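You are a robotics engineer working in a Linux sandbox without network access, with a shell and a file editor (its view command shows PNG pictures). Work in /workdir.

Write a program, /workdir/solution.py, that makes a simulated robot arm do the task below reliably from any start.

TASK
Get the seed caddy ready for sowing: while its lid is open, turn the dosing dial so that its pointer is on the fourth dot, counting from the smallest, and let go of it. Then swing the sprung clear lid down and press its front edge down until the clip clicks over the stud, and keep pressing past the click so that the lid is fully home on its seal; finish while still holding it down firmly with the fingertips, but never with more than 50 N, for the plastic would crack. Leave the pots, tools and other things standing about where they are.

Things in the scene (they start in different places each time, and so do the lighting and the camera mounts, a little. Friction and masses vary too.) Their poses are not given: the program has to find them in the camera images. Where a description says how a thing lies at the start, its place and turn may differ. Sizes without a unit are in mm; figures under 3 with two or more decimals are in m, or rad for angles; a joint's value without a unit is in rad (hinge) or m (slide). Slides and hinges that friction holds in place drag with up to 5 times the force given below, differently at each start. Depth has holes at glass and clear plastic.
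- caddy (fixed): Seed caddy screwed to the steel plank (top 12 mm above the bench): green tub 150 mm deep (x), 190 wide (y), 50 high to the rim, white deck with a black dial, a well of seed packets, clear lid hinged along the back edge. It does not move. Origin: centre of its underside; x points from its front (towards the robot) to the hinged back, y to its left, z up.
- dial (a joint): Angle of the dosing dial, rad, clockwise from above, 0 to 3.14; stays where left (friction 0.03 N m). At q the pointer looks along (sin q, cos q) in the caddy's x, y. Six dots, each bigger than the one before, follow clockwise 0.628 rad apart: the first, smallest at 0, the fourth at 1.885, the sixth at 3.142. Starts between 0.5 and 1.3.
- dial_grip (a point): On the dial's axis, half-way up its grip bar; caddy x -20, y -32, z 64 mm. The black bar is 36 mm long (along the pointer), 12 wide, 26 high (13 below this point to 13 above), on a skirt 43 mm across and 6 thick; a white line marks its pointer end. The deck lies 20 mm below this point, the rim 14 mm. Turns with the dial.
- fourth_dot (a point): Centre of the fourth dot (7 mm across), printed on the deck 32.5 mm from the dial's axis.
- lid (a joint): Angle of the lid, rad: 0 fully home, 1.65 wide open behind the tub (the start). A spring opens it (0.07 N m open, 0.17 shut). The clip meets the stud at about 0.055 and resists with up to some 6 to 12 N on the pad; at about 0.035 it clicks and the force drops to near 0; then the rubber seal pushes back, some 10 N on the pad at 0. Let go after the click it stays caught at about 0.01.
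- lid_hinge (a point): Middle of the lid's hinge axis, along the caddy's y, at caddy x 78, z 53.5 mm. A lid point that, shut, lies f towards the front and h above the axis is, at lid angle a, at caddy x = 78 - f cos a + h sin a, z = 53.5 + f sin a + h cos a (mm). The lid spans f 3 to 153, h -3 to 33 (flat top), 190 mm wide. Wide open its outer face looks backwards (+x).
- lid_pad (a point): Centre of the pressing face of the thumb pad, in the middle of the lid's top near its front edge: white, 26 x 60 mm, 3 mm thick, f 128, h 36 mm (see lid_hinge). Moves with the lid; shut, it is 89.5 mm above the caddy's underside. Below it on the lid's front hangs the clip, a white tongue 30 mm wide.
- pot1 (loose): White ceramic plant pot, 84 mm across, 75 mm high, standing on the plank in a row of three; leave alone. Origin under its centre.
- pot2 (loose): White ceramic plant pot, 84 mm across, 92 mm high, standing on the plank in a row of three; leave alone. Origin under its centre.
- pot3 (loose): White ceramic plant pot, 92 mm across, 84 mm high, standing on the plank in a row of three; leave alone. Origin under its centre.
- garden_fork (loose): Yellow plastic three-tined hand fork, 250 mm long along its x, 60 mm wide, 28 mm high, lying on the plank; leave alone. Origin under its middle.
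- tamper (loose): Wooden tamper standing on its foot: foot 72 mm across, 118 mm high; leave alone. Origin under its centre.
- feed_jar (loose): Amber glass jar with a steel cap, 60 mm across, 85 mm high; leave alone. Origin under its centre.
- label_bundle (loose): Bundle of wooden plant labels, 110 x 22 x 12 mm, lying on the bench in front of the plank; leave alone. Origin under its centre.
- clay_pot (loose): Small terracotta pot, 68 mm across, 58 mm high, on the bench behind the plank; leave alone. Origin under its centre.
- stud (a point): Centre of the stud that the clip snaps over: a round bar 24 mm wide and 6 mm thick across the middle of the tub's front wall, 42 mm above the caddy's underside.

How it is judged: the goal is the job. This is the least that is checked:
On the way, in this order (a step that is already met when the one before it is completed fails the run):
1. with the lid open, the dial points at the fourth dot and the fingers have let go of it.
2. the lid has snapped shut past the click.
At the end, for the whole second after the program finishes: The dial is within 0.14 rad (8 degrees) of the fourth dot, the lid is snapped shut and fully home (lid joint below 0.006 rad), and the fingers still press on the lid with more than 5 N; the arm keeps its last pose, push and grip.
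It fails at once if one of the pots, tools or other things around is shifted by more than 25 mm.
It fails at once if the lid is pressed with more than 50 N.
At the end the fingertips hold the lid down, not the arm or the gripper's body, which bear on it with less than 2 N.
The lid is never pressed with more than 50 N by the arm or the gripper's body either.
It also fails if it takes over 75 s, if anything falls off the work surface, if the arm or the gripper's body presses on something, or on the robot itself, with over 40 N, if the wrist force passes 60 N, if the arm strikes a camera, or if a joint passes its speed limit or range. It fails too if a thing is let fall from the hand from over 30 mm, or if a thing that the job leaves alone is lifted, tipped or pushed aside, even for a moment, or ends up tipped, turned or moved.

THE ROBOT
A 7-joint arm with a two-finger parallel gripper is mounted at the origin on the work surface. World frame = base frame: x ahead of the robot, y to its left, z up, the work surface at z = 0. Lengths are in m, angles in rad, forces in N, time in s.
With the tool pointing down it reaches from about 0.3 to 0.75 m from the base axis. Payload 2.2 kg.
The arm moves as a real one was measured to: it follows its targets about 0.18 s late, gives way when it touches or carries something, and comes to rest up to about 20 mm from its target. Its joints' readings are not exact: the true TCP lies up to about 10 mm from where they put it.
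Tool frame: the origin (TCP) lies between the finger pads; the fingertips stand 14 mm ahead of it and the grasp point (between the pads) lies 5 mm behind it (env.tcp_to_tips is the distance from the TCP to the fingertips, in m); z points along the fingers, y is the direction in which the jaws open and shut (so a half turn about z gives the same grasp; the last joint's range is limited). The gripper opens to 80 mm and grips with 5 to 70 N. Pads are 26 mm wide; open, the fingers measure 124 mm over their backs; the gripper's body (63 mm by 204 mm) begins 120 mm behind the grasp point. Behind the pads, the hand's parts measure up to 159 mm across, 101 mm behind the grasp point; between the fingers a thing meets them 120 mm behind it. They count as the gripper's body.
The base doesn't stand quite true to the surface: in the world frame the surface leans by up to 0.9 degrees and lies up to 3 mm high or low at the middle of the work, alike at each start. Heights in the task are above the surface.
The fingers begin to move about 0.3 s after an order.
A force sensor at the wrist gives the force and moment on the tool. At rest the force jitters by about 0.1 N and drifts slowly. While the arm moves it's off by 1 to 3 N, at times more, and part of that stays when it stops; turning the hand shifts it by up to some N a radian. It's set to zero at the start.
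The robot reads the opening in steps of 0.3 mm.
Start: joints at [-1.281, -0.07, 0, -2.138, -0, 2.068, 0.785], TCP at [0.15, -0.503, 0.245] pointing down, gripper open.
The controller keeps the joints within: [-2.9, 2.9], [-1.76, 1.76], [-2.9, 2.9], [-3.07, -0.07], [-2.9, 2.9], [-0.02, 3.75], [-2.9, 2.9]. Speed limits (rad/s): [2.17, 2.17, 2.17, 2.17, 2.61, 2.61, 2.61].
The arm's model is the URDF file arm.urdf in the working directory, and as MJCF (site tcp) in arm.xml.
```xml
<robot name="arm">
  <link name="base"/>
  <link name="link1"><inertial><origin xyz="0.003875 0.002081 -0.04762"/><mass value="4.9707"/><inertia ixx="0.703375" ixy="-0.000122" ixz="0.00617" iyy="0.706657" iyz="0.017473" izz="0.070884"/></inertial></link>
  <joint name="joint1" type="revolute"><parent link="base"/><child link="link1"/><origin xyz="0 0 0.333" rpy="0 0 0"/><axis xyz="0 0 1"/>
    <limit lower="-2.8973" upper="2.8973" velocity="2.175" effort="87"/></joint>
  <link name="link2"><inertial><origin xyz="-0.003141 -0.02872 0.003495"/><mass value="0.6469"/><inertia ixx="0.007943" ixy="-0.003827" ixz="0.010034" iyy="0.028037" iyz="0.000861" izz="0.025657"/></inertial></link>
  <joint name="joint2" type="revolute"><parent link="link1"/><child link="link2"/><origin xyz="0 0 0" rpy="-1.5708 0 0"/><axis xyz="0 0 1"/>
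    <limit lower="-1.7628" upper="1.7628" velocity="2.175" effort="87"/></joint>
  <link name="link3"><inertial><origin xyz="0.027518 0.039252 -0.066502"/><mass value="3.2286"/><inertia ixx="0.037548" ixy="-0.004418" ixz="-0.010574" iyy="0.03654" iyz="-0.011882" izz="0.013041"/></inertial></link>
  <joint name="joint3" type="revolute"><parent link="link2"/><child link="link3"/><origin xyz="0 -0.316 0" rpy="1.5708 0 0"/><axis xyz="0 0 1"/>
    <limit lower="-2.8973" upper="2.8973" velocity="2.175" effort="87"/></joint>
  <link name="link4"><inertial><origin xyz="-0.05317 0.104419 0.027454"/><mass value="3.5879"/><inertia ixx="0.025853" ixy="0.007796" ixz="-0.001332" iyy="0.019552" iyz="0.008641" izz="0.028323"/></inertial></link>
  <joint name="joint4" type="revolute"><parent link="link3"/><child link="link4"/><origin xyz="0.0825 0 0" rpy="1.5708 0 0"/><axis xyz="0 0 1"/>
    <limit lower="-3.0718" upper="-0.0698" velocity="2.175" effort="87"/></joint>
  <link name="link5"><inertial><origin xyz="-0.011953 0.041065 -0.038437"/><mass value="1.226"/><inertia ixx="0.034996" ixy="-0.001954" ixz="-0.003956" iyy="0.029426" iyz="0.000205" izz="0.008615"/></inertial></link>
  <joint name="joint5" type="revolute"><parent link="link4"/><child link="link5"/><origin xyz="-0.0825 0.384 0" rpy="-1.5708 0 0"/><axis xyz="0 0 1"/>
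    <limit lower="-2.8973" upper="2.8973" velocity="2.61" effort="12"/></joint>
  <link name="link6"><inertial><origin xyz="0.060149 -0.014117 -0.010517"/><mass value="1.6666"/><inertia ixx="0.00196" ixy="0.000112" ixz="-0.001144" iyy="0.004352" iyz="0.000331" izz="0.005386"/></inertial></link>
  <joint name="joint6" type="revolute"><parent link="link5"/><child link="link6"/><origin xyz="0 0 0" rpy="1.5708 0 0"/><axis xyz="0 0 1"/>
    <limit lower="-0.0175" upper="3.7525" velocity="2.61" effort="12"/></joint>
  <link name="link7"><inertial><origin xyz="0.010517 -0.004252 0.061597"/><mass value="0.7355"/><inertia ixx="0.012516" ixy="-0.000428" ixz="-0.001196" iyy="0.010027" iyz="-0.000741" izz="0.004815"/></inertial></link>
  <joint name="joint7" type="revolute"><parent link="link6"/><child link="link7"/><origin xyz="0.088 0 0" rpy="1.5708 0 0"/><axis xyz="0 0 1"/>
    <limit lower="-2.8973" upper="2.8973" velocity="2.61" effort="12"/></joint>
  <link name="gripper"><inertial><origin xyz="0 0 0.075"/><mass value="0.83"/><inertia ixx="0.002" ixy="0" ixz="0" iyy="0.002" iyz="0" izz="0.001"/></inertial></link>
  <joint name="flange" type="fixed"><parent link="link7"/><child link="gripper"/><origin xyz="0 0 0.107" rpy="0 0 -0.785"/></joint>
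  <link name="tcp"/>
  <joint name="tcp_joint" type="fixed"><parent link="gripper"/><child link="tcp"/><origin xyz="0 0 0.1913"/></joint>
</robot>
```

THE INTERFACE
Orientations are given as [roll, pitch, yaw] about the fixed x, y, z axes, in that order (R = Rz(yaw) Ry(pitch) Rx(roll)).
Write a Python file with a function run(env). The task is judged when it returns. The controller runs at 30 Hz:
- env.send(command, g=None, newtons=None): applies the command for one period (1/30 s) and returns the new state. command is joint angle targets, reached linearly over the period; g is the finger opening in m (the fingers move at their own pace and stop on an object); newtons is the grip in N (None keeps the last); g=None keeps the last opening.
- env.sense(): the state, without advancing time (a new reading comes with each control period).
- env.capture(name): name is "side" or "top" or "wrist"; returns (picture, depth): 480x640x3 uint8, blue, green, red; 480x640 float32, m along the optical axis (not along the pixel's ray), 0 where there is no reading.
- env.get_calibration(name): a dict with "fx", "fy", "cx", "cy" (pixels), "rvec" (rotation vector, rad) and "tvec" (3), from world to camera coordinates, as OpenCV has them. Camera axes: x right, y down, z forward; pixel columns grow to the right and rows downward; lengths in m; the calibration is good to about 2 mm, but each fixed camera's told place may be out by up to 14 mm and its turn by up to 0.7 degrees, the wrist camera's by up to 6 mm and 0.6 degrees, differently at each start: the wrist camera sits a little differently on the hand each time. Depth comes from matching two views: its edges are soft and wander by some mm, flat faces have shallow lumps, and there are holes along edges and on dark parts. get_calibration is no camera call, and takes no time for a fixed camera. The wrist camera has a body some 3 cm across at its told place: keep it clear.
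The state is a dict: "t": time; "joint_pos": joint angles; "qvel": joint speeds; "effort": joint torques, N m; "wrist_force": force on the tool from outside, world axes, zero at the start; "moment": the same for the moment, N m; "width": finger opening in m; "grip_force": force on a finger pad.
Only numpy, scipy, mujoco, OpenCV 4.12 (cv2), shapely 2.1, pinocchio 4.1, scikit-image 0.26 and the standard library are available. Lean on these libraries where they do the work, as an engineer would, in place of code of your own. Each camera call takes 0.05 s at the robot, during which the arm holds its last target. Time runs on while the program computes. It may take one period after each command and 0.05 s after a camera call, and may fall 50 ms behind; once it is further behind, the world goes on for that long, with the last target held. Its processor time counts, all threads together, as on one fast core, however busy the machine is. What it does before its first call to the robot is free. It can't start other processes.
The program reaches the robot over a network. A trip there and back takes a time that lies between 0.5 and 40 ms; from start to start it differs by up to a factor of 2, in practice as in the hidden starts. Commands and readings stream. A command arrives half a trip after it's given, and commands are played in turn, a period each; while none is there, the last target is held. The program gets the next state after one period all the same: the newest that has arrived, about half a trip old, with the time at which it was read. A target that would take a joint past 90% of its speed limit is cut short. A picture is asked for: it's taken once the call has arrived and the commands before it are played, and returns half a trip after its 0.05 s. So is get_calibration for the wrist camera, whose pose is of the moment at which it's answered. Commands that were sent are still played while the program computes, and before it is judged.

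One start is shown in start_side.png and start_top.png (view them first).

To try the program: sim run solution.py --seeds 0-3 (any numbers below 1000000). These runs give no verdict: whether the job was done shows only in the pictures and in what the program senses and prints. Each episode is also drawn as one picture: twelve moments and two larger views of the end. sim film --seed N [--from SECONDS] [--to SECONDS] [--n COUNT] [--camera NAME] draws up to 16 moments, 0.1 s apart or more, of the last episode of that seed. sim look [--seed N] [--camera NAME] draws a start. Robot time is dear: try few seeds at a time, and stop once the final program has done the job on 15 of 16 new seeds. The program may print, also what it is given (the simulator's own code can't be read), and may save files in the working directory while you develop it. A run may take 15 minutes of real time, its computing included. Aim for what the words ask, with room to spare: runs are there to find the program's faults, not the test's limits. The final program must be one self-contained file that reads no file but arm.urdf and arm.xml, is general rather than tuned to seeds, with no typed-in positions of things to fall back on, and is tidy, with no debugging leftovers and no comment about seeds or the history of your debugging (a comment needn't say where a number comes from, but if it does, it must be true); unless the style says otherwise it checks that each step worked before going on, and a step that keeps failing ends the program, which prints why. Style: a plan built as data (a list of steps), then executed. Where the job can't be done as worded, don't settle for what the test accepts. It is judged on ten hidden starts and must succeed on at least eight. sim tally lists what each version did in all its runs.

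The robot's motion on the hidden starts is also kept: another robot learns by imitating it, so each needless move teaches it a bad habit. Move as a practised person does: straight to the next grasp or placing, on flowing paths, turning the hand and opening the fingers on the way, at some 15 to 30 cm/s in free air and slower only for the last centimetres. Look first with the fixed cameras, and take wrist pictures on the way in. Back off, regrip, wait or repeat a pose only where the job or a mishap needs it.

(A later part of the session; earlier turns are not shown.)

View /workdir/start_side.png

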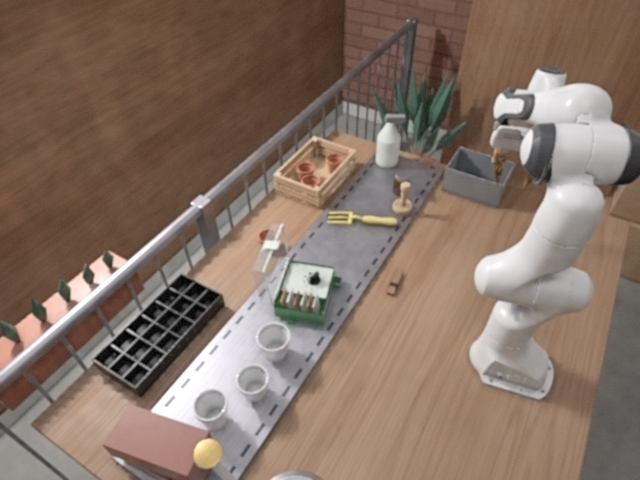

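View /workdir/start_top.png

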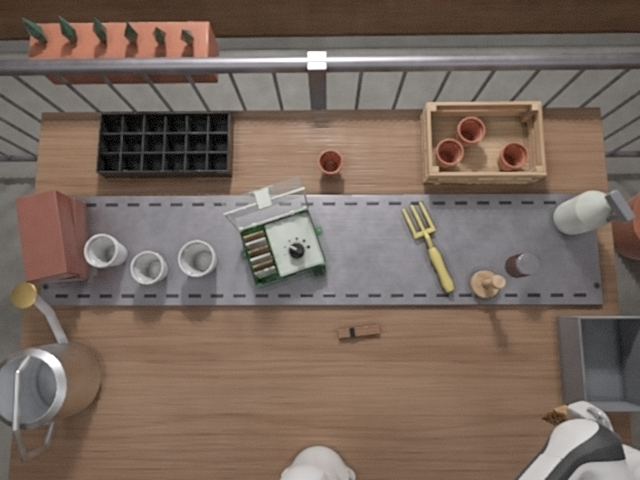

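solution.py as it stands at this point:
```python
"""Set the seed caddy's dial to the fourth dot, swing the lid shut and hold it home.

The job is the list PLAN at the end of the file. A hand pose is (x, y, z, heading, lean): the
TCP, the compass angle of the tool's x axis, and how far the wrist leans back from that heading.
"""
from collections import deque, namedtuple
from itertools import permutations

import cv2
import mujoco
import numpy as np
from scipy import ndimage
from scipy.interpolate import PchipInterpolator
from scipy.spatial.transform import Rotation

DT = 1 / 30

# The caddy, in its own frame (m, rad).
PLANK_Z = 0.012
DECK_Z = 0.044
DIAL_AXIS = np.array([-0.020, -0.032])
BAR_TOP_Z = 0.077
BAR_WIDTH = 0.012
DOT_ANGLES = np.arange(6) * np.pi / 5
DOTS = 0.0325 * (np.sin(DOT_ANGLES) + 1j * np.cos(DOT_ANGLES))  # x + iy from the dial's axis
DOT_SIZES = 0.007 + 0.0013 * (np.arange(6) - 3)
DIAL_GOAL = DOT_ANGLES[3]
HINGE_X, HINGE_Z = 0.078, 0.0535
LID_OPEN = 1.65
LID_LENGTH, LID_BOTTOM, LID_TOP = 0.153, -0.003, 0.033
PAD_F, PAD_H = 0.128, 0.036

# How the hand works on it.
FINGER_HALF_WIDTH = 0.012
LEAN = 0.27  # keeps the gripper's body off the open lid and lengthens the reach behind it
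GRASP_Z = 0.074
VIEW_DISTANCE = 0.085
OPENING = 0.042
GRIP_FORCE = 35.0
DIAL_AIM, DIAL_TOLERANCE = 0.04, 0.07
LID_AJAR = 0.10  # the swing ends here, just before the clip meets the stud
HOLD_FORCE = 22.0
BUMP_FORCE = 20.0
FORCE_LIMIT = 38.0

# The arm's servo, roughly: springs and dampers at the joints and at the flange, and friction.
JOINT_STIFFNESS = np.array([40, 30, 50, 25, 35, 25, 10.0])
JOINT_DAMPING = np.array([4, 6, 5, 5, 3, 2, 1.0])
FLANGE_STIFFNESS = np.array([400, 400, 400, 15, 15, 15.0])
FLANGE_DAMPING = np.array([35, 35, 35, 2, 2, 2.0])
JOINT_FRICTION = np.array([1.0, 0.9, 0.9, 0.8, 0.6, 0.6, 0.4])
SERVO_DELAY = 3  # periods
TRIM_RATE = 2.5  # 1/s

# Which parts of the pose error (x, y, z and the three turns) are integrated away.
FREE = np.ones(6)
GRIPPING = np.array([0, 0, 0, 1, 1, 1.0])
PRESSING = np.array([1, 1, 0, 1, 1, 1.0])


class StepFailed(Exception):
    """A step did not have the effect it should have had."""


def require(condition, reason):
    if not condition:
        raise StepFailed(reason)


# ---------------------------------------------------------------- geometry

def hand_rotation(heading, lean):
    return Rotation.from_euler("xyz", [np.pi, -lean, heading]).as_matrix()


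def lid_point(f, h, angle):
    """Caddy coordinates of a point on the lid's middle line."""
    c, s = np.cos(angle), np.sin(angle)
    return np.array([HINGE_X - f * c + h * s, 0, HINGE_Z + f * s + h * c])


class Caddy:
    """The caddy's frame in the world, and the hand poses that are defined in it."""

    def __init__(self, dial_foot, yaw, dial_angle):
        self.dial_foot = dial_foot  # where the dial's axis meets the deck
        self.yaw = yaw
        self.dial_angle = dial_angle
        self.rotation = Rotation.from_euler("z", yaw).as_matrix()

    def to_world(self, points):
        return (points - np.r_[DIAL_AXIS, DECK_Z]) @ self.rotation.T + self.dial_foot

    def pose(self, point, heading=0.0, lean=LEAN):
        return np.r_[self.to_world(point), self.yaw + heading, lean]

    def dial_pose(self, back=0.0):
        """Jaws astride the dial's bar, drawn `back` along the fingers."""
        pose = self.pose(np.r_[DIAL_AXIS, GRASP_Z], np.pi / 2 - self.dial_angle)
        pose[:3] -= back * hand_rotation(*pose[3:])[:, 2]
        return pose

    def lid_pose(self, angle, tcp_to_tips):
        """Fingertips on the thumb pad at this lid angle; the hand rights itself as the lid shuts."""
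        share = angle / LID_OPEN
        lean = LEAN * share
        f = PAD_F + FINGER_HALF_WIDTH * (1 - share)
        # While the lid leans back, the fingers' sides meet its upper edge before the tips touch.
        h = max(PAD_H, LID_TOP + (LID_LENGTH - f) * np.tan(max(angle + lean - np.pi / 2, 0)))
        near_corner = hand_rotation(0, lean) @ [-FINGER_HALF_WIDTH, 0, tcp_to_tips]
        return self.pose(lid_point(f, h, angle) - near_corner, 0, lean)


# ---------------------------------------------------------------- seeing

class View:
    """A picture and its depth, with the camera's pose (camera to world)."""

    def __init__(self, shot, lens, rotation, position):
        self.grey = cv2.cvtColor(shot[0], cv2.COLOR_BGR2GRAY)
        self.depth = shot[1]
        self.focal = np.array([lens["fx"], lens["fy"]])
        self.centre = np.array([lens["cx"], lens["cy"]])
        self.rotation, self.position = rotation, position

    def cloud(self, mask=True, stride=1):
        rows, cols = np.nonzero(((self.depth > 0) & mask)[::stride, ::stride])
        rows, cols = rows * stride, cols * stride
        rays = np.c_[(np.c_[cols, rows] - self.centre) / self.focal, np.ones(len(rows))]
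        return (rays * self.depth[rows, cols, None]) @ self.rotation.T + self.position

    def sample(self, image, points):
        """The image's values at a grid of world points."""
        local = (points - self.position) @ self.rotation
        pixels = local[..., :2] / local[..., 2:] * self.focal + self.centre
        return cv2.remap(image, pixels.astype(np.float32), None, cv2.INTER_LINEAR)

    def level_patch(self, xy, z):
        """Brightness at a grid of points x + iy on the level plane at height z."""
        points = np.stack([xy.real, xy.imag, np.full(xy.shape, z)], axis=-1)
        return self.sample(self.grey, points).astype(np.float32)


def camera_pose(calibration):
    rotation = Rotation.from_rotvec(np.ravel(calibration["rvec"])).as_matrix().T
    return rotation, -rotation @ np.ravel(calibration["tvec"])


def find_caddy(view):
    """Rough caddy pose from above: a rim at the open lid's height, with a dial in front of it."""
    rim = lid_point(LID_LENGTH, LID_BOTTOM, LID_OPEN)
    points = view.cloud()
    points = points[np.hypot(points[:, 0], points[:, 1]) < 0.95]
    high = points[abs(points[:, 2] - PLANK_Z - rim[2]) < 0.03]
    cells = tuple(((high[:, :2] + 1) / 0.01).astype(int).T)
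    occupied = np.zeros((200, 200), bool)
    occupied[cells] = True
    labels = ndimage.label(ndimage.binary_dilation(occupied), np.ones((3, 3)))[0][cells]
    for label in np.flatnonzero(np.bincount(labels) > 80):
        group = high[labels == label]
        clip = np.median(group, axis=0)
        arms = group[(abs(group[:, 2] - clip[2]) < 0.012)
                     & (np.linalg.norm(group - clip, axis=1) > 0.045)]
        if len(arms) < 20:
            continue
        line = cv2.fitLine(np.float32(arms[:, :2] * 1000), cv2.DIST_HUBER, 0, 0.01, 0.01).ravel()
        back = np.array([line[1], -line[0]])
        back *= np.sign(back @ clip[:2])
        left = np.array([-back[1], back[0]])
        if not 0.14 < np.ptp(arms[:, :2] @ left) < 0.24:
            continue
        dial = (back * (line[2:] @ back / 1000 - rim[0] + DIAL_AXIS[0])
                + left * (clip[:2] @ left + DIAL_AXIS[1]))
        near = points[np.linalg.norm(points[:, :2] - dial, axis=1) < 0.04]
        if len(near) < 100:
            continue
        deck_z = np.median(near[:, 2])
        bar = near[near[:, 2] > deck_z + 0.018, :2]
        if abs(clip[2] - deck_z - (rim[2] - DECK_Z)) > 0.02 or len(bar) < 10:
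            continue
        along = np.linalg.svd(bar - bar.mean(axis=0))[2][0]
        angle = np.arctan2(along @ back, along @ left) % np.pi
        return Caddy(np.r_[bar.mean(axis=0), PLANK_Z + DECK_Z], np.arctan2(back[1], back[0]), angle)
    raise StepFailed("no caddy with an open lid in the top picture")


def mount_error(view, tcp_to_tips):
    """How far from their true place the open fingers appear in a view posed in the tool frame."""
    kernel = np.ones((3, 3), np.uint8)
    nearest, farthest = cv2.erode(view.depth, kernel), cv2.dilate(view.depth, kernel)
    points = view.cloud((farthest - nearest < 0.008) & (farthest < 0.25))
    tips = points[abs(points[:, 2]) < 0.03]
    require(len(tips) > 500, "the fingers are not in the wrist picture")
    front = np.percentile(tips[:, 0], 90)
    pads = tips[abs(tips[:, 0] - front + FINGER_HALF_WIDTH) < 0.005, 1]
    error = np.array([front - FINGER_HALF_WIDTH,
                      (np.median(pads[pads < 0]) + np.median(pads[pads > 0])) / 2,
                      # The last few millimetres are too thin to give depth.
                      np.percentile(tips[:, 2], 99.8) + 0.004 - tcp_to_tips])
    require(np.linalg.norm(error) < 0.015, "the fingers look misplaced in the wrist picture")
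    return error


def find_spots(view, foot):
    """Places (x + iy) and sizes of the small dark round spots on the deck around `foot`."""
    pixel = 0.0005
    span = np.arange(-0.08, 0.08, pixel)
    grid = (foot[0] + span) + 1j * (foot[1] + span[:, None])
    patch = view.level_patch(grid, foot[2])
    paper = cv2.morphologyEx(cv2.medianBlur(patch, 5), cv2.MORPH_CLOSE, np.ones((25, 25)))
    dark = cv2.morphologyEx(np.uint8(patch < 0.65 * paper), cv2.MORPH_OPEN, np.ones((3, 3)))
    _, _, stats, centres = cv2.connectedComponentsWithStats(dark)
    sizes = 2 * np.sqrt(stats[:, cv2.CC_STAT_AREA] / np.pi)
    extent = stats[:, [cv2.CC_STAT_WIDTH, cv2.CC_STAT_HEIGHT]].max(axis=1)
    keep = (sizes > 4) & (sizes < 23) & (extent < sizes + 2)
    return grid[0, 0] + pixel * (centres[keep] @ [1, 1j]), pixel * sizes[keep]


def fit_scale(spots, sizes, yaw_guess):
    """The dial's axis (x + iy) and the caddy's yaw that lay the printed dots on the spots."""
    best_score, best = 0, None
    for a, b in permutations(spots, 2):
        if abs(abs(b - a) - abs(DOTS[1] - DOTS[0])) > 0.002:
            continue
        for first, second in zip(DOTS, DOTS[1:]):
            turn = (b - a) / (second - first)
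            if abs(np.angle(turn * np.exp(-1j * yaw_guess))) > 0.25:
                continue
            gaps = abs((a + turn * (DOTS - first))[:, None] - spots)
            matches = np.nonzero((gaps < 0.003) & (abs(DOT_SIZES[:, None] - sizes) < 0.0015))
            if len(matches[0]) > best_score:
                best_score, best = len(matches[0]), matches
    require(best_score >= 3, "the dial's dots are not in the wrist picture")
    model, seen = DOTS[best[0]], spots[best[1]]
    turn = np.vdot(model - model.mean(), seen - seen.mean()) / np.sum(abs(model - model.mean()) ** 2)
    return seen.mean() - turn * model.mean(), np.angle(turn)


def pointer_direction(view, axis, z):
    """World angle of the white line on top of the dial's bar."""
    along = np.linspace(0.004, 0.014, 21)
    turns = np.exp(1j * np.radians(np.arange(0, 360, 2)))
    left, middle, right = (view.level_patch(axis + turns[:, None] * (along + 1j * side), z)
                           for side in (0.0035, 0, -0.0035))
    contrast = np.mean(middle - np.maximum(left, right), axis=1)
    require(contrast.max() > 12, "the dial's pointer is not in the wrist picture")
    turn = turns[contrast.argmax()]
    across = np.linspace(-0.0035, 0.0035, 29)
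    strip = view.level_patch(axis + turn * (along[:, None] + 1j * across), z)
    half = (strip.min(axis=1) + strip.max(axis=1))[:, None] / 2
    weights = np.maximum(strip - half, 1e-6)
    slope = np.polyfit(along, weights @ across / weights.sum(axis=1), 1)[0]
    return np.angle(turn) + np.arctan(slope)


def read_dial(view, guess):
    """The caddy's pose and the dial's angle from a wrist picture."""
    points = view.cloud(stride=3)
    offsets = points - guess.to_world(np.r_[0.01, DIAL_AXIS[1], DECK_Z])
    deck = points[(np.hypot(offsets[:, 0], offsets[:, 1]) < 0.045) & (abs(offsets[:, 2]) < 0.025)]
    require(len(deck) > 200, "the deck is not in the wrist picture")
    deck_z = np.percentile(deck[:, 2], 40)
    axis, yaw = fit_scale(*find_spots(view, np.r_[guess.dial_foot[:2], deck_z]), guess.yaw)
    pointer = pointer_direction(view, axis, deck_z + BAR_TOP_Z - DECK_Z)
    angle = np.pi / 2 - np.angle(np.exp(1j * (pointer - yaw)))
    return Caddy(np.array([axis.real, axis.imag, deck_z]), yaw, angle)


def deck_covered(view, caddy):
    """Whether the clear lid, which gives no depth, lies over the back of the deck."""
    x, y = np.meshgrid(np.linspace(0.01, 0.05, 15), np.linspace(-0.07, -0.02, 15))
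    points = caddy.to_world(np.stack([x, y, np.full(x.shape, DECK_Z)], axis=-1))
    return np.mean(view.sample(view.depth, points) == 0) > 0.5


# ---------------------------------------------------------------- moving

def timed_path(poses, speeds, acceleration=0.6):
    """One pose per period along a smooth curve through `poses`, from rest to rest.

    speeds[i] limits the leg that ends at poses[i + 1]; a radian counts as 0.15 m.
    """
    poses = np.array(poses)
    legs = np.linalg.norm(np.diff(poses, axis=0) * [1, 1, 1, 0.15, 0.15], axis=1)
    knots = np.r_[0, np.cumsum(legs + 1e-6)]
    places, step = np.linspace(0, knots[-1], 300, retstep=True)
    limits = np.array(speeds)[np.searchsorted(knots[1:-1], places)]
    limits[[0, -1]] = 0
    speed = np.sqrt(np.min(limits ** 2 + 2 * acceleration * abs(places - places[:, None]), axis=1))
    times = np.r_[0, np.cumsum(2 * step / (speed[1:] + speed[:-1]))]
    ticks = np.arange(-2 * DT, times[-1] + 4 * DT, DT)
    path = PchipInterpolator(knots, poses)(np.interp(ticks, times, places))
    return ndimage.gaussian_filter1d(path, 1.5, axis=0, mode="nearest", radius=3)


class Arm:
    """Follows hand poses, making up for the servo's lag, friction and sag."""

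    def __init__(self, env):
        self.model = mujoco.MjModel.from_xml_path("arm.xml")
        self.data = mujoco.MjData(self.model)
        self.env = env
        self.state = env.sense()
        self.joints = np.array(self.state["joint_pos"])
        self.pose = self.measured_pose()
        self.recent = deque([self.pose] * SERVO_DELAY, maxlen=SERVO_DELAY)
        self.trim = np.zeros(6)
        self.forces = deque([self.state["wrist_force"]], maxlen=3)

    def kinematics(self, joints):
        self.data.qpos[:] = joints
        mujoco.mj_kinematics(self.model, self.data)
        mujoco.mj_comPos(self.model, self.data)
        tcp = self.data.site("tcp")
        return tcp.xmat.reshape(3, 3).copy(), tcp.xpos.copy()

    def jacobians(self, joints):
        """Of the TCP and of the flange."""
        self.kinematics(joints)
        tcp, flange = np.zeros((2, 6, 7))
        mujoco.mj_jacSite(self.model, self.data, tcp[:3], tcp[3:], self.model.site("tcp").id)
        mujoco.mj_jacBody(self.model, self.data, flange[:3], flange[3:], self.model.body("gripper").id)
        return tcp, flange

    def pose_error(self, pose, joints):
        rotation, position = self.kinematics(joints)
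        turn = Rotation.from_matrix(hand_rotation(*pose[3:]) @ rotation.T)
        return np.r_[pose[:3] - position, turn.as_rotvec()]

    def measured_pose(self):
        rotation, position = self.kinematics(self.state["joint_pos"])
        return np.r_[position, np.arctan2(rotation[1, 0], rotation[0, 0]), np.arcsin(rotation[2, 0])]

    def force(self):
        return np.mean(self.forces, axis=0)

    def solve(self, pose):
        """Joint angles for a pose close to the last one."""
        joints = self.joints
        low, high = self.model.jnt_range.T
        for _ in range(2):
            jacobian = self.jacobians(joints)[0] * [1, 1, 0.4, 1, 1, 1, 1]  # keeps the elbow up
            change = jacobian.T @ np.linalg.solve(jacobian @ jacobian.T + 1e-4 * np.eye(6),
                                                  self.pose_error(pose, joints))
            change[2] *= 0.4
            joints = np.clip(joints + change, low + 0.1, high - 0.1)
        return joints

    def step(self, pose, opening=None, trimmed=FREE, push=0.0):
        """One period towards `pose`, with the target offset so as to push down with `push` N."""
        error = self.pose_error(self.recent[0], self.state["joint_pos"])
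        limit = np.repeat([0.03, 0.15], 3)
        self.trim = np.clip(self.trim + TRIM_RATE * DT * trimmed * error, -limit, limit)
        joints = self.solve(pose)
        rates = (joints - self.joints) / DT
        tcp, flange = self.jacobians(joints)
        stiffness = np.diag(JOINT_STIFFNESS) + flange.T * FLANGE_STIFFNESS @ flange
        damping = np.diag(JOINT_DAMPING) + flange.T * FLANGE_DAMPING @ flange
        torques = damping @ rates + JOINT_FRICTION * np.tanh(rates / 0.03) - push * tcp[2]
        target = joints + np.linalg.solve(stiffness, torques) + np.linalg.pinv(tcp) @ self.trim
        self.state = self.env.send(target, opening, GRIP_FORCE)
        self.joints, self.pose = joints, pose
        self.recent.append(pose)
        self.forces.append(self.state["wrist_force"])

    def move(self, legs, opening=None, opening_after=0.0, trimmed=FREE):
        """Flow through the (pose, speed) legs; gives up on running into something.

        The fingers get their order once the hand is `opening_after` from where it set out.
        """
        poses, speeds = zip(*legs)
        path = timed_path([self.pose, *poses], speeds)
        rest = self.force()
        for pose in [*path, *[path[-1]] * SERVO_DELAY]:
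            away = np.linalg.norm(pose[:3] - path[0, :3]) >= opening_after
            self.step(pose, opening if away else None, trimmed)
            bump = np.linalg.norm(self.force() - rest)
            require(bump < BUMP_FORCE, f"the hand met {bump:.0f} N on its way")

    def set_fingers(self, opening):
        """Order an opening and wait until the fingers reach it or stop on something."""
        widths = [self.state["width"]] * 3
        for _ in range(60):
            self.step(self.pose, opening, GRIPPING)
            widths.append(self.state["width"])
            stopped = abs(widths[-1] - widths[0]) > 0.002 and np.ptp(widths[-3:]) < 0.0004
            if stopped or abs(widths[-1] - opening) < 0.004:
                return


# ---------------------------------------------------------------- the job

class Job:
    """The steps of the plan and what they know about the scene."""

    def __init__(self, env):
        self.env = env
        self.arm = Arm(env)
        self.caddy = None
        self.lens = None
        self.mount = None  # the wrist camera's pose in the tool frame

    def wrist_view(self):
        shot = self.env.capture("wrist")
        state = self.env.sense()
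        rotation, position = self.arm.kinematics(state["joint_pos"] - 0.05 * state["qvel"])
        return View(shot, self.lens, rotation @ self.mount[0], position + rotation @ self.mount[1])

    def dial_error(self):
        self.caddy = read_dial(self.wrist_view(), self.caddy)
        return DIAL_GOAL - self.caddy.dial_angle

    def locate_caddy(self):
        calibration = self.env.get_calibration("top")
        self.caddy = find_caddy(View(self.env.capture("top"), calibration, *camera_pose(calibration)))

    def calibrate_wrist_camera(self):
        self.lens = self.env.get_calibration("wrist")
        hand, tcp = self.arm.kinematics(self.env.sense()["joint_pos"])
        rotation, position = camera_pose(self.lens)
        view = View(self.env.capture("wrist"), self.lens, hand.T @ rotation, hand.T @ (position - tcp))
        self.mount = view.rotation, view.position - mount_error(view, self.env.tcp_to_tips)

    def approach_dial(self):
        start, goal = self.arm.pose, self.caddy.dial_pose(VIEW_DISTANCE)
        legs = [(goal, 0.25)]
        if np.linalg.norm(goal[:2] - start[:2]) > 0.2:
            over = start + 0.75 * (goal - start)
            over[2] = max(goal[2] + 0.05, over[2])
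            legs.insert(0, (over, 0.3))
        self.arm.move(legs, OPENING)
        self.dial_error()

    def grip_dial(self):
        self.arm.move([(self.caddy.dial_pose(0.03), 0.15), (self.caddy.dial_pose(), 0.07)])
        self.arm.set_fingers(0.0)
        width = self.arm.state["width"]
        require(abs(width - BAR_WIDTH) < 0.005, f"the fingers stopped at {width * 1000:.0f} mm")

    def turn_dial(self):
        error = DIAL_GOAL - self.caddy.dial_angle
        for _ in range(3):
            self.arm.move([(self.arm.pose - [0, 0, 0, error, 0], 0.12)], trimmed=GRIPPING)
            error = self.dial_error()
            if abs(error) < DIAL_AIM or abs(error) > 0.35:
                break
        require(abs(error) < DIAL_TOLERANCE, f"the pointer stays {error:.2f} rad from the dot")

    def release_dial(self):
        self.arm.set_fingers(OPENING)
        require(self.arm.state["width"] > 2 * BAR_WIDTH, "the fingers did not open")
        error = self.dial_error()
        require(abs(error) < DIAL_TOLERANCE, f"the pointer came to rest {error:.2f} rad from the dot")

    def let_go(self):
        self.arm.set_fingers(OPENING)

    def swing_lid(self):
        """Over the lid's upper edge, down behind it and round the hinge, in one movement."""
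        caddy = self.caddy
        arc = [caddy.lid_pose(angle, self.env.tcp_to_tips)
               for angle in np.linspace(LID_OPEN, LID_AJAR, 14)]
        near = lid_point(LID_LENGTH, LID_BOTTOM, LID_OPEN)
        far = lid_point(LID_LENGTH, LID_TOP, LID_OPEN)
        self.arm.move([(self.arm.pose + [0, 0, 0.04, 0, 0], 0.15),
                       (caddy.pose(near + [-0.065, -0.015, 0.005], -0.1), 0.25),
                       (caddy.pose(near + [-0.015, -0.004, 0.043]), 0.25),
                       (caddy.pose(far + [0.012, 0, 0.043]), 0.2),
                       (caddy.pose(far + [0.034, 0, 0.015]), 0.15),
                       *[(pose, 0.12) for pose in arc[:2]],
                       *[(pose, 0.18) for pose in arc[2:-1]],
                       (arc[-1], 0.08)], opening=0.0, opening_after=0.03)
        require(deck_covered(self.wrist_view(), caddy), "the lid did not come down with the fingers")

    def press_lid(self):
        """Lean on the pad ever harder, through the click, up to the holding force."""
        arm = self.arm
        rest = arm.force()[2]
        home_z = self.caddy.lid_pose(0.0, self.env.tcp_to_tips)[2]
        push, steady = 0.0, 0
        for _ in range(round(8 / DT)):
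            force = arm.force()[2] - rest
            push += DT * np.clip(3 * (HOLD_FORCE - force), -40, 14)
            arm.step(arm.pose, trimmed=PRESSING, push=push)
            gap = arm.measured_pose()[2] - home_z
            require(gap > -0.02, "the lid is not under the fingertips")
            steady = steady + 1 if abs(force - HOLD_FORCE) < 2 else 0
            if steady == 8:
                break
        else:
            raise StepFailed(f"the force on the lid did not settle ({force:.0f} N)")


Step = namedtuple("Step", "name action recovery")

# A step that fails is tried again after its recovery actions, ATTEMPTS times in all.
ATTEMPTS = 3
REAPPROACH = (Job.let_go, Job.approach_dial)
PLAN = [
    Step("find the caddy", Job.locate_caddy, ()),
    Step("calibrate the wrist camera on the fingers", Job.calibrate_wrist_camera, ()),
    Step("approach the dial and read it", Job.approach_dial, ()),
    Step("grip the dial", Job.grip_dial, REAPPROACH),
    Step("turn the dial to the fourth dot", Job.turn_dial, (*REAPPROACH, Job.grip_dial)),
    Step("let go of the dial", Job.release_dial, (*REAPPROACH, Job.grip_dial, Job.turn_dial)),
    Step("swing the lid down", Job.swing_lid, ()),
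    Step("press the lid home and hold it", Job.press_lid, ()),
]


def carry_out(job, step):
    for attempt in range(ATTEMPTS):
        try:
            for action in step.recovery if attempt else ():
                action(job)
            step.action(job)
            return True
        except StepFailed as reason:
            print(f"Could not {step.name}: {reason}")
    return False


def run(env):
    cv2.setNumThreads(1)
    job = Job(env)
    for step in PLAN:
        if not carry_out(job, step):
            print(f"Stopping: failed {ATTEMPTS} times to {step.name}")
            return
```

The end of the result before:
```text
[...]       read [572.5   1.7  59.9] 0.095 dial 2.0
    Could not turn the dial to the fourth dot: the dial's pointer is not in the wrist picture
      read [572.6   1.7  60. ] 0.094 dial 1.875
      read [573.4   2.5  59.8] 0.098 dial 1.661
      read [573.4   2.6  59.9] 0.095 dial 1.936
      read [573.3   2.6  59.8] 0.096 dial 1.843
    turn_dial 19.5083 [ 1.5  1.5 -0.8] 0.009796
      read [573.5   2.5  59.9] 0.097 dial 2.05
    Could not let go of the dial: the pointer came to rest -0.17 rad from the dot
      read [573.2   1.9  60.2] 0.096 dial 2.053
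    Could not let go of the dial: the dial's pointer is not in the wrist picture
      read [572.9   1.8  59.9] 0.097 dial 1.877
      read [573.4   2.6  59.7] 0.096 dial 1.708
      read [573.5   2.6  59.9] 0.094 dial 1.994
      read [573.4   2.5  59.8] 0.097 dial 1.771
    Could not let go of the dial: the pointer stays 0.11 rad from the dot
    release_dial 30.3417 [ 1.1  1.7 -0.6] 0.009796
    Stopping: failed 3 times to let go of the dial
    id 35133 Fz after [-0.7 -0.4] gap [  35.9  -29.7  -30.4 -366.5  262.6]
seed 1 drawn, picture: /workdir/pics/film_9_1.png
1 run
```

```bash
cd /workdir; cat > dev/show.py <<'E'
import pickle,sys,cv2,numpy as np
np.set_printoptions(suppress=True,linewidth=200,precision=1)
log,views,end,c=pickle.load(open('data/r%s.pkl'%sys.argv[1],'rb'))
t0,t1,st=map(float,sys.argv[2:5])
for i in range(3,len(log),int(st)):
    n,p,m,s,push,tr=log[i]
    if t0<s['t']<t1: print(n[:5],'%.2f'%s['t'],m*1000,(m-log[i-2][1])*1000,s['wrist_force'],'%.2f'%s['moment'][2],'%.1f'%(s['width']*1000),'%.1f'%push)
im=[cv2.resize(v['grey'][190:390,200:400],None,fx=2,fy=2,interpolation=cv2.INTER_CUBIC) for v in views[:8]]
im+=[im[0]*0]*(8-len(im))
cv2.imwrite('pics/w.png',np.vstack([np.hstack(im[:4]),np.hstack(im[4:])]))
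E
python3 dev/show.py 35133 0 10 4
```

View /workdir/pics/w.png

```text
appro 0.31 [  149.9  -502.8   242.6 -1281.     -4.8] [-0.1 -0.1 -0.  -0.5 -0.1] [0.  0.2 0.2] -0.00 80.6 0.0
appro 0.44 [  150.   -501.5   241.1 -1277.     -7.9] [-2.1 -1.4 -1.5 -7.9 -4.7] [-0.6 -0.5  0.1] -0.01 80.6 0.0
appro 0.57 [  154.3  -496.3   237.6 -1243.7   -10.7] [ -5.2  -5.7  -5.  -14.8 -12.7] [0.1 0.2 1.1] -0.01 76.5 0.0
appro 0.71 [  166.6  -483.4   235.  -1173.9    -4.5] [ -6.3 -10.   -7.4 -18.5 -15.9] [-0.4 -0.7 -2. ] -0.01 63.8 0.0
appro 0.84 [  187.1  -460.    235.4 -1068.3     9.1] [ -5.1 -11.2  -6.7 -17.6 -15.7] [-0.8 -0.5  0.2] 0.00 50.6 0.0
appro 0.97 [ 213.6 -426.9  238.1 -938.    29.2] [ -0.7  -6.3  -3.3  -7.8 -11. ] [ 2.1 -0.1 -0.7] 0.02 42.7 0.0
appro 1.11 [ 239.2 -390.6  241.3 -806.9   51.6] [ 2.8  1.6  0.9  2.3 -4.1] [-0.3  1.8 -0.5] 0.03 42.0 0.0
appro 1.24 [ 260.7 -357.2  243.  -681.8   73.4] [2.1 6.6 3.8 6.9 2.3] [0.4 1.5 0. ] 0.04 42.0 0.0
appro 1.38 [ 279.8 -328.2  242.3 -561.8   92.7] [-0.8  7.5  4.6  6.8  6.3] [1.6 2.8 1.1] 0.04 42.0 0.0
appro 1.51 [ 299.3 -302.   239.9 -444.4  109.3] [-3.2  5.7  3.9  4.6  7.5] [0.2 2.1 0.6] 0.03 42.0 0.0
appro 1.64 [ 320.6 -276.6  236.5 -327.6  123.5] [-3.8  3.   2.6  2.2  6.5] [-0.9  4.3 -0.6] 0.03 42.0 0.0
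appro 1.77 [ 342.9 -250.6  233.5 -210.5  137.5] [-3.3  1.2  1.9  0.5  5.3] [-0.6  2.6  0. ] 0.03 42.0 0.0
appro 1.91 [ 365.3 -223.4  231.3  -92.6  152.4] [-2.6  0.5  2.3 -0.1  5.1] [1.3 3.3 2.2] 0.04 42.0 0.0
appro 2.04 [ 387.8 -196.2  225.9   25.3  165.7] [-1.8  0.1 -0.4 -0.2  3.2] [-0.6  3.1  0.6] 0.04 42.0 0.0
appro 2.17 [ 410.5 -169.1  220.9  143.1  176.8] [-0.7 -0.5 -2.3 -0.1 -0.8] [ 2.4  4.8 -0.1] 0.04 42.0 0.0
appro 2.31 [ 433.7 -142.4  217.6  260.4  190.3] [ 1.2 -1.2 -2.3  0.5 -2.2] [1.7 3.  1.6] 0.05 42.0 0.0
appro 2.44 [ 455.5 -116.3  214.5  371.2  204.3] [ 3.6  0.2 -1.9  5.9 -1.7] [-0.6  2.5  0.6] 0.06 42.0 0.0
appro 2.58 [474.  -93.4 210.5 467.7 217.2] [ 4.2  0.3 -0.2  5.2 -1.2] [0.2 4.7 0.1] 0.06 42.0 0.0
appro 2.71 [490.4 -72.  204.  561.8 230.7] [ 2.9 -0.9  1.6  2.9 -0.1] [0.  1.4 1.3] 0.05 42.0 0.0
appro 2.84 [506.2 -50.2 194.7 656.3 243.6] [ 1.2 -1.6  2.3  1.4  0.6] [0.1 2.7 0.8] 0.05 42.0 0.0
appro 2.98 [522.2 -27.8 183.4 750.2 255.5] [ 0.3 -0.8  1.5  3.4  0.7] [-2.3  3.4  0. ] 0.06 42.0 0.0
appro 3.11 [536.9  -7.7 171.6 828.2 264.5] [ 2.3  3.1 -2.1 12.2  0.8] [ 0.2  2.9 -0.2] 0.07 42.0 0.0
appro 3.24 [546.7   4.6 162.6 872.3 267.9] [ 5.1  6.5 -6.7 18.  -0.6] [-0.3  4.7 -1.1] 0.08 42.0 0.0
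appro 3.38 [550.4   7.  159.3 882.4 267.8] [ 6.7  6.3 -8.6 17.  -2.1] [-0.7  3.5 -0.1] 0.04 42.0 0.0
appro 3.51 [551.1   5.1 161.2 879.8 269.6] [ 7.3  4.1 -6.7 13.9 -0.4] [-1.5  3.8  0.1] 0.06 42.0 0.0
grip_ 3.73 [551.7  -0.2 168.2 873.8 275.2] [ 7.9 -1.1  0.3  7.8  5.2] [-0.3  3.6 -0. ] 0.05 42.0 0.0
grip_ 3.86 [551.2  -1.3 169.6 872.6 276.1] [ 5.3 -1.   4.7  0.7  6.1] [-1.2  4.  -0.1] 0.06 42.0 0.0
grip_ 3.99 [550.2  -3.6 165.7 881.9 273.5] [-2.8 -0.1 12.  -9.5  3.5] [-2.2  3.8  1.3] 0.06 42.0 0.0
grip_ 4.12 [552.6  -7.3 151.6 905.6 272.5] [-9.1 -1.2 14.9 -7.5  2.5] [-1.6  2.6  1.5] 0.06 42.0 0.0
grip_ 4.26 [559.2  -9.6 128.9 920.2 270.3] [-7.9 -3.   7.4 -2.   0.3] [-0.5  2.   0.7] 0.04 42.0 0.0
grip_ 4.39 [564.2 -11.1 106.5 920.4 264.8] [-5.3 -4.9 -5.3 -2.5 -5.2] [-0.9  2.8  1.2] 0.04 42.0 0.0
grip_ 4.53 [567.9  -8.9  92.4 918.4 261.8] [ -3.3  -4.5 -10.5  -4.5  -8.2] [0.5 3.5 0.2] 0.04 42.0 0.0
grip_ 4.66 [571.1  -3.9  84.9 919.9 263.4] [-1.3 -2.  -9.1 -3.  -6.6] [-0.1  2.8  0. ] 0.04 42.0 0.0
grip_ 4.79 [572.7   1.2  81.3 923.8 265.5] [-0.1  1.6 -8.2  0.8 -4.5] [-1.   3.6  0.3] 0.05 42.0 0.0
grip_ 4.92 [573.9   2.2  82.2 926.  266.9] [ 1.   2.5 -7.1  3.  -3.1] [-1.1  3.3 -0. ] 0.04 42.0 0.0
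grip_ 5.06 [575.6   2.   85.1 927.2 269.6] [ 2.8  2.3 -4.1  4.3 -0.4] [-1.4  3.4  0.7] 0.05 42.0 0.0
grip_ 5.19 [576.7   1.8  87.7 928.3 271.7] [ 3.8  2.1 -1.6  5.4  1.7] [-0.9  3.4  1.2] 0.05 42.0 0.0
grip_ 5.33 [577.    1.7  88.4 928.7 272.3] [ 4.2  2.  -0.9  5.7  2.3] [-1.   3.4  0.7] 0.06 37.9 0.0
grip_ 5.46 [577.    1.7  88.4 928.7 272.3] [ 4.2  2.  -0.9  5.7  2.3] [-0.9  3.5  0.4] 0.05 25.6 0.0
grip_ 5.59 [575.2   3.1  88.1 929.4 270.9] [ 2.4  3.4 -1.2  6.5  0.9] [-5.8  6.2  4.3] 0.47 12.3 0.0
turn_ 5.72 [574.8   3.4  88.2 929.5 270.6] [ 1.9  3.7 -1.1  6.6  0.6] [-1.3  4.9 -0.5] 0.03 9.8 0.0
turn_ 5.86 [574.8   3.4  88.2 928.7 270.7] [ 1.9  3.7 -1.1  8.1  0.7] [-1.1  5.  -1. ] 0.10 9.8 0.0
turn_ 5.99 [574.9   3.4  88.2 901.4 270.7] [ 2.   3.7 -1.1 18.3  0.7] [-2.5  3.8 -0.7] 0.28 9.8 0.0
turn_ 6.12 [575.2   3.3  88.2 810.6 270.8] [ 2.3  3.6 -1.1 21.   0.8] [-1.7  4.9 -0.7] 0.31 9.8 0.0
turn_ 6.26 [575.4   3.4  88.3 691.3 268.9] [ 2.6  3.7 -1.   8.3 -1.1] [-1.1  4.3 -0.5] 0.23 9.8 0.0
turn_ 6.39 [575.6   3.4  88.4 575.4 269.3] [ 2.8  3.7 -0.9 -0.9 -0.7] [-1.2  3.9 -1.1] 0.19 9.8 0.0
turn_ 6.53 [575.8   3.4  88.4 463.8 270.7] [ 2.9  3.7 -0.9 -5.8  0.7] [ 0.2  2.9 -1.3] 0.17 9.8 0.0
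turn_ 6.66 [575.9   3.3  88.5 355.5 271.6] [ 3.   3.6 -0.8 -7.5  1.6] [-0.5  2.7 -1.4] 0.17 9.8 0.0
turn_ 6.79 [576.    3.1  88.5 249.2 271.7] [ 3.1  3.5 -0.8 -7.1  1.7] [-0.4  3.1 -1.7] 0.17 9.8 0.0
turn_ 6.92 [576.1   3.   88.5 143.8 271.1] [ 3.2  3.3 -0.8 -5.8  1.1] [-1.   3.3 -0.7] 0.18 9.8 0.0
turn_ 7.06 [576.1   2.7  88.5  38.5 270. ] [ 3.3  3.  -0.8 -4.5 -0. ] [-0.4  2.6 -0.3] 0.18 9.8 0.0
turn_ 7.19 [576.1   2.5  88.5 -67.1 271.4] [ 3.3  2.8 -0.8 -3.4  1.4] [-1.7  3.   0.8] 0.15 9.8 0.0
turn_ 7.33 [ 576.     2.3   88.6 -171.1  275.4] [ 3.1  2.6 -0.7 -7.7  5.4] [ 1.8  1.5 -3.3] 0.15 9.8 0.0
turn_ 7.46 [ 576.     2.1   88.6 -239.5  276.2] [  3.1   2.4  -0.7 -25.5   6.2] [ 2.5  1.4 -3. ] 0.08 9.8 0.0
turn_ 7.59 [ 576.     2.    88.6 -246.2  275.9] [  3.1   2.3  -0.7 -26.7   5.9] [ 2.   2.3 -3.6] 0.17 9.8 0.0
turn_ 7.80 [ 576.     2.    88.6 -237.9  275.8] [  3.1   2.4  -0.7 -18.3   5.8] [ 1.8  2.4 -2.5] -0.02 9.8 0.0
turn_ 7.93 [ 576.     2.    88.6 -237.3  275.7] [ 3.1  2.4 -0.7 -4.9  5.7] [ 2.4  2.5 -2.7] -0.01 9.8 0.0
turn_ 8.07 [ 576.     1.9   88.6 -258.8  271.7] [ 3.1  2.2 -0.7 11.8  1.7] [ 2.1  3.5 -3.9] 0.22 9.8 0.0
turn_ 8.20 [ 576.     1.9   88.6 -273.2  269.1] [ 3.2  2.2 -0.7  4.9 -0.9] [ 2.3  2.2 -3.6] 0.14 9.8 0.0
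turn_ 8.42 [ 576.     1.9   88.6 -273.2  269.1] [ 3.2  2.2 -0.7  5.  -0.9] [ 2.2  2.  -3.2] 0.16 9.8 0.0
turn_ 8.55 [ 576.     1.9   88.6 -273.7  269.1] [ 3.2  2.2 -0.7 10.5 -0.9] [ 2.2  2.1 -3.2] 0.17 9.8 0.0
turn_ 8.68 [ 576.     1.8   88.6 -303.9  268.6] [ 3.1  2.1 -0.7 19.2 -1.4] [ 2.7  2.  -4.2] 0.19 9.8 0.0
turn_ 8.82 [ 576.     1.7   88.6 -343.4  267.1] [ 3.1  2.  -0.7 -3.1 -2.9] [ 1.9  1.4 -3.2] 0.13 9.8 0.0
turn_ 9.03 [ 576.     1.7   88.6 -346.   267.3] [ 3.1  2.  -0.7 -5.4 -2.7] [ 1.5  2.1 -3.1] 0.16 9.8 0.0
turn_ 9.16 [ 576.     1.7   88.6 -346.   267.3] [ 3.1  2.  -0.7 -5.4 -2.7] [ 1.5  2.  -3. ] 0.15 9.8 0.0
turn_ 9.29 [ 576.     1.7   88.6 -346.   267.3] [ 3.1  2.  -0.7 -5.4 -2.7] [ 1.2  2.4 -3. ] 0.15 9.8 0.0
turn_ 9.43 [ 576.1    1.7   88.7 -346.   267.4] [ 3.2  2.  -0.6 -5.4 -2.6] [0.1 2.3 0.4] 0.03 16.7 0.0
turn_ 9.56 [ 576.1    1.7   88.7 -346.   267.4] [ 3.2  2.  -0.6 -5.4 -2.6] [0.6 1.9 0.7] 0.02 29.7 0.0
turn_ 9.69 [ 576.1    1.7   88.7 -346.   267.4] [ 3.2  2.  -0.6 -5.4 -2.6] [0.6 2.1 0.5] 0.03 40.4 0.0
turn_ 9.82 [ 576.1    1.7   88.7 -346.   267.4] [ 3.3  2.  -0.9 -5.6 -2.6] [0.2 2.1 0.5] 0.03 42.0 0.0
turn_ 9.96 [ 576.6    1.6   90.9 -341.7  269.8] [ 5.2  1.2 -4.2 -3.7 -0.2] [ 0.4  2.  -0.5] 0.04 42.0 0.0
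```

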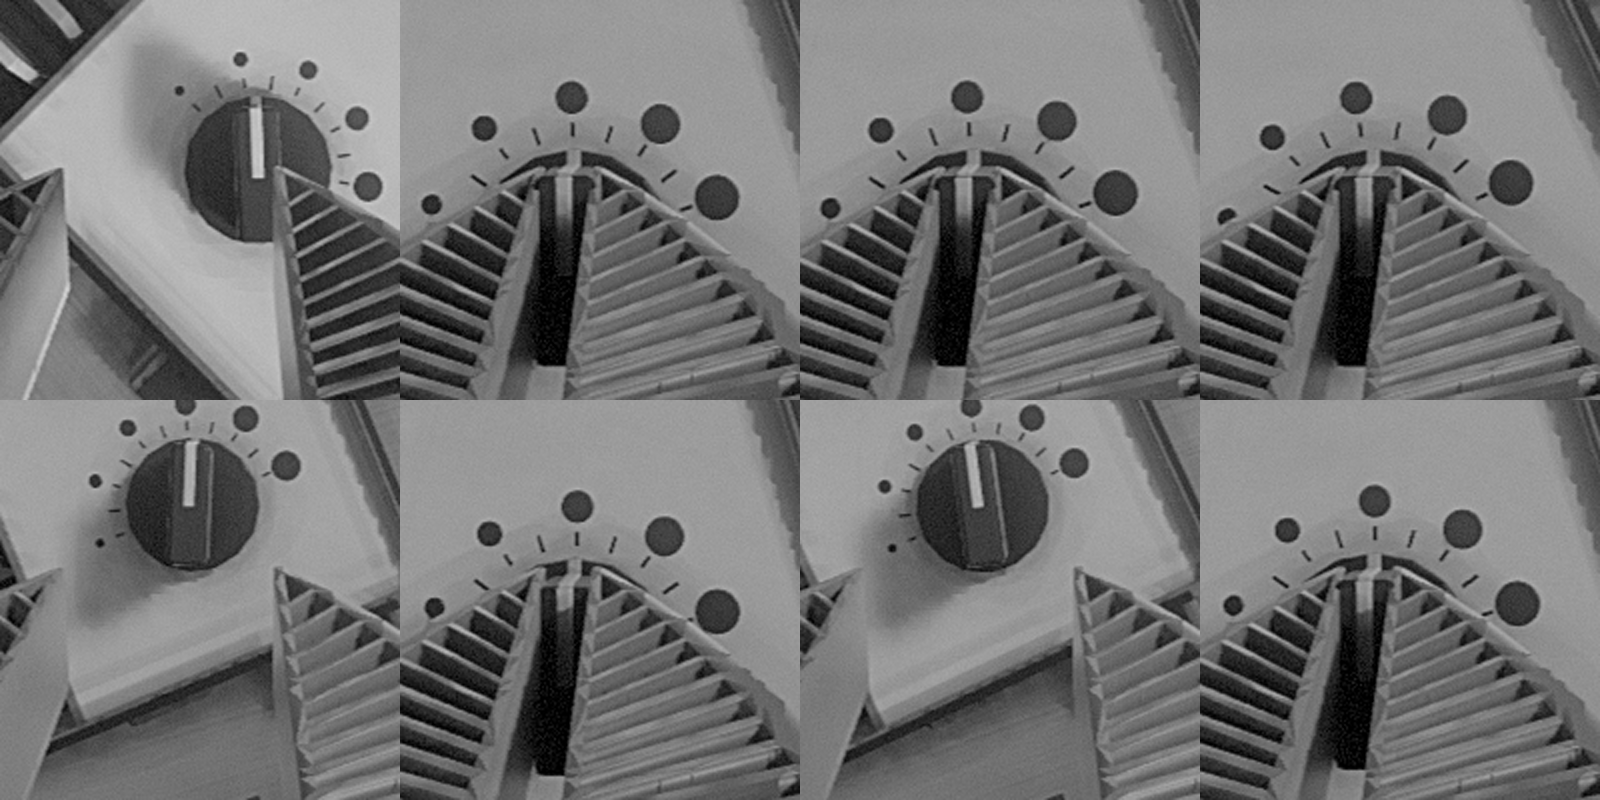

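```bash
cd /workdir; python3 - <<'E'
s=open('solution.py').read()
a=s.index('    def turn_dial');b=s.index('    def release_dial')
s=s[:a]+'''    def turn_dial(self):
        """The gripped bar lines up with the pads, so the hand's heading is the pointer's."""
        goal = self.arm.pose.copy()
        goal[3] = self.caddy.yaw + np.pi / 2 - DIAL_GOAL
        self.arm.move([(goal, 0.12)], trimmed=GRIPPING)
        for _ in range(round(1.5 / DT)):
            error = self.arm.measured_pose()[3] - goal[3]
            if abs(error) < DIAL_AIM:
                break
            self.arm.step(goal, trimmed=GRIPPING)
        require(abs(error) < DIAL_TOLERANCE, f"the hand stopped {error:.2f} rad from the dot")

'''+s[b:]
s=s.replace('0.04, 0.07\n','0.02, 0.08\n')
s=s.replace('''        self.trim = np.zeros(6)
''','''        self.rates = np.zeros(7)
        self.trim = np.zeros(6)
''')
s=s.replace('''        torques = damping @ rates + JOINT_FRICTION * np.tanh(rates / 0.03) - push * tcp[2]
''','''        torques = (self.inertia_torques((rates - self.rates) / DT) + damping @ rates
                   + JOINT_FRICTION * np.tanh(rates / 0.03) - push * tcp[2])
''')
s=s.replace("self.joints, self.pose = joints, pose","self.joints, self.rates, self.pose = joints, rates, pose")
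s=s.replace('''    def pose_error(''','''    def inertia_torques(self, accelerations):
        """At the joint angles last given to kinematics()."""
        torques = np.zeros(7)
        mujoco.mj_fwdPosition(self.model, self.data)
        mujoco.mj_mulM(self.model, self.data, torques, accelerations)
        return torques

    def pose_error(''')
s=s.replace('''    ticks = np.arange(-2 * DT, times[-1] + 4 * DT, DT)''','''    ticks = np.arange(-4 * DT, times[-1] + 5 * DT, DT)''').replace('1.5, axis=0, mode="nearest", radius=3','2.5, axis=0, mode="nearest", radius=4')
open('solution.py','w').write(s)
E
cat > dev/loc.py <<'E'
import sys;sys.path.insert(0,'.')
import solution as S,numpy as np,mujoco,pickle
np.set_printoptions(suppress=True,linewidth=200,precision=1)
class Env:
    tcp_to_tips=.014
    def __init__(s,delay=0.07):
        s.m=mujoco.MjModel.from_xml_path('arm.xml');s.m.opt.timestep=1/600;s.m.opt.gravity[:]=0;s.m.dof_frictionloss[:]=[1.1,1,1,.85,.7,.7,.45];s.m.opt.noslip_iterations=5
        s.d=mujoco.MjData(s.m);s.d.qpos[:]=[-1.281,-.065,0,-2.138,0,2.068,.785];s.c=[s.d.qpos.copy()]*int(delay*600);s.l=s.d.qpos.copy();mujoco.mj_forward(s.m,s.d)
    def sense(s): return dict(t=s.d.time,joint_pos=s.d.qpos.copy(),qvel=s.d.qvel.copy(),wrist_force=np.zeros(3),width=.04)
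    def send(s,q,*a):
        J=np.zeros((6,7))
        for i in range(20):
            s.c.append(s.l+(q-s.l)*(i+1)/20);e=s.c.pop(0)-s.d.qpos;v=s.d.qvel;mujoco.mj_jacBody(s.m,s.d,J[:3],J[3:],s.m.nbody-1)
            s.d.qfrc_applied[:]=S.JOINT_STIFFNESS*e-S.JOINT_DAMPING*v+J.T@(S.FLANGE_STIFFNESS*(J@e)-S.FLANGE_DAMPING*(J@v))+s.d.qfrc_bias+[0,1.7,0,-.7,0,-.2,0]
            mujoco.mj_step(s.m,s.d)
        s.l=q;return s.sense()
log,_=pickle.load(open('data/e35133.pkl','rb'))
for dl in(.02,.04,.06,.08):
    e=Env(dl);print(dl,np.std([e.send(q)['joint_pos']-s['joint_pos'] for q,s in log],axis=0)*1000)
for dl in (.04,.07):
 for sd in(2,3,4):
  for tr in (1.5,2.5):
    S.SERVO_DELAY=sd;S.TRIM_RATE=tr
    j=S.Job(Env(dl));j.caddy=S.Caddy(np.r_[.55,.02,.056],.09,.8);j.dial_error=lambda:0
    E=[];st=j.arm.step
    def f(*a,**k): st(*a,**k);E.append(j.arm.measured_pose())
    j.arm.step=f
    j.approach_dial();e1=(E[-1]-j.arm.pose)*1000;v=np.linalg.norm(E[-1][:3]-E[-2][:3])*30e3
    j.caddy=S.Caddy(np.r_[.56,.0,.059],.09,.75)
    j.arm.move([(j.caddy.dial_pose(0.03), 0.15), (j.caddy.dial_pose(), 0.07)]);e2=(E[-1]-j.arm.pose)*1000
    print(dl,sd,tr,e1,round(v),e2,round((np.min(E,0)[2]-j.arm.pose[2])*1000,1))
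E
python3 dev/loc.py
```

```text
0.02 [15.8 13.8  1.2 14.4 19.7  8.3 44.8]
0.04 [11.6 10.6  1.2 10.9 14.2  5.9 31.5]
0.06 [ 7.3  7.4  1.2  7.3  8.7  3.5 18.3]
0.08 [3.3 4.2 1.2 3.8 3.2 1.4 5.4]
0.04 2 1.5 [ 0.5 -0.4 -0.3  4.  -3.1] 0 [-1.3 -0.8 -0.5 -2.1 -1.9] -0.5
0.04 2 2.5 [ 0.3 -0.5 -0.   2.8 -1.8] 0 [-0.9 -0.4  0.1 -1.1 -1.4] 0.1
0.04 3 1.5 [ -4.   -5.3   1.4 -17.7  -5.5] 1 [-1.3 -0.1  2.2 -3.6 -1.2] 2.2
0.04 3 2.5 [ -3.6  -4.8   2.  -15.4  -4.3] 2 [-0.1 -0.2  3.5 -2.9 -0.1] 3.5
0.04 4 1.5 [ -8.5  -9.7   3.1 -38.8  -8. ] 8 [-1.1  0.6  4.9 -5.6 -0.5] 4.9
0.04 4 2.5 [ -7.5  -7.8   4.  -31.2  -7. ] 15 [-2.4  0.8  4.7 -5.9 -1.9] 4.7
0.07 2 1.5 [ 4.6  4.1 -1.9 24.  -0.8] 0 [-1.5 -1.2 -3.  -1.7 -2.7] -3.0
0.07 2 2.5 [ 3.8  3.6 -2.  20.   0.5] 0 [-0.5 -0.1 -3.3 -0.2 -2.3] -4.0
0.07 3 1.5 [ 0.1 -0.8 -0.2  2.  -3.3] 0 [-1.4 -0.9 -0.2 -2.3 -1.8] -0.2
0.07 3 2.5 [ 0.  -0.9  0.1  1.1 -2. ] 0 [-1.  -0.6  0.3 -1.2 -1.5] 0.3
0.07 4 1.5 [ -4.5  -5.9   1.6 -20.4  -5.8] 1 [-1.   0.1  2.6 -3.4 -0.8] 2.6
0.07 4 2.5 [ -3.9  -5.3   2.2 -17.8  -4.6] 2 [ 0.2 -0.   4.5 -3.2  0.2] 4.5
```

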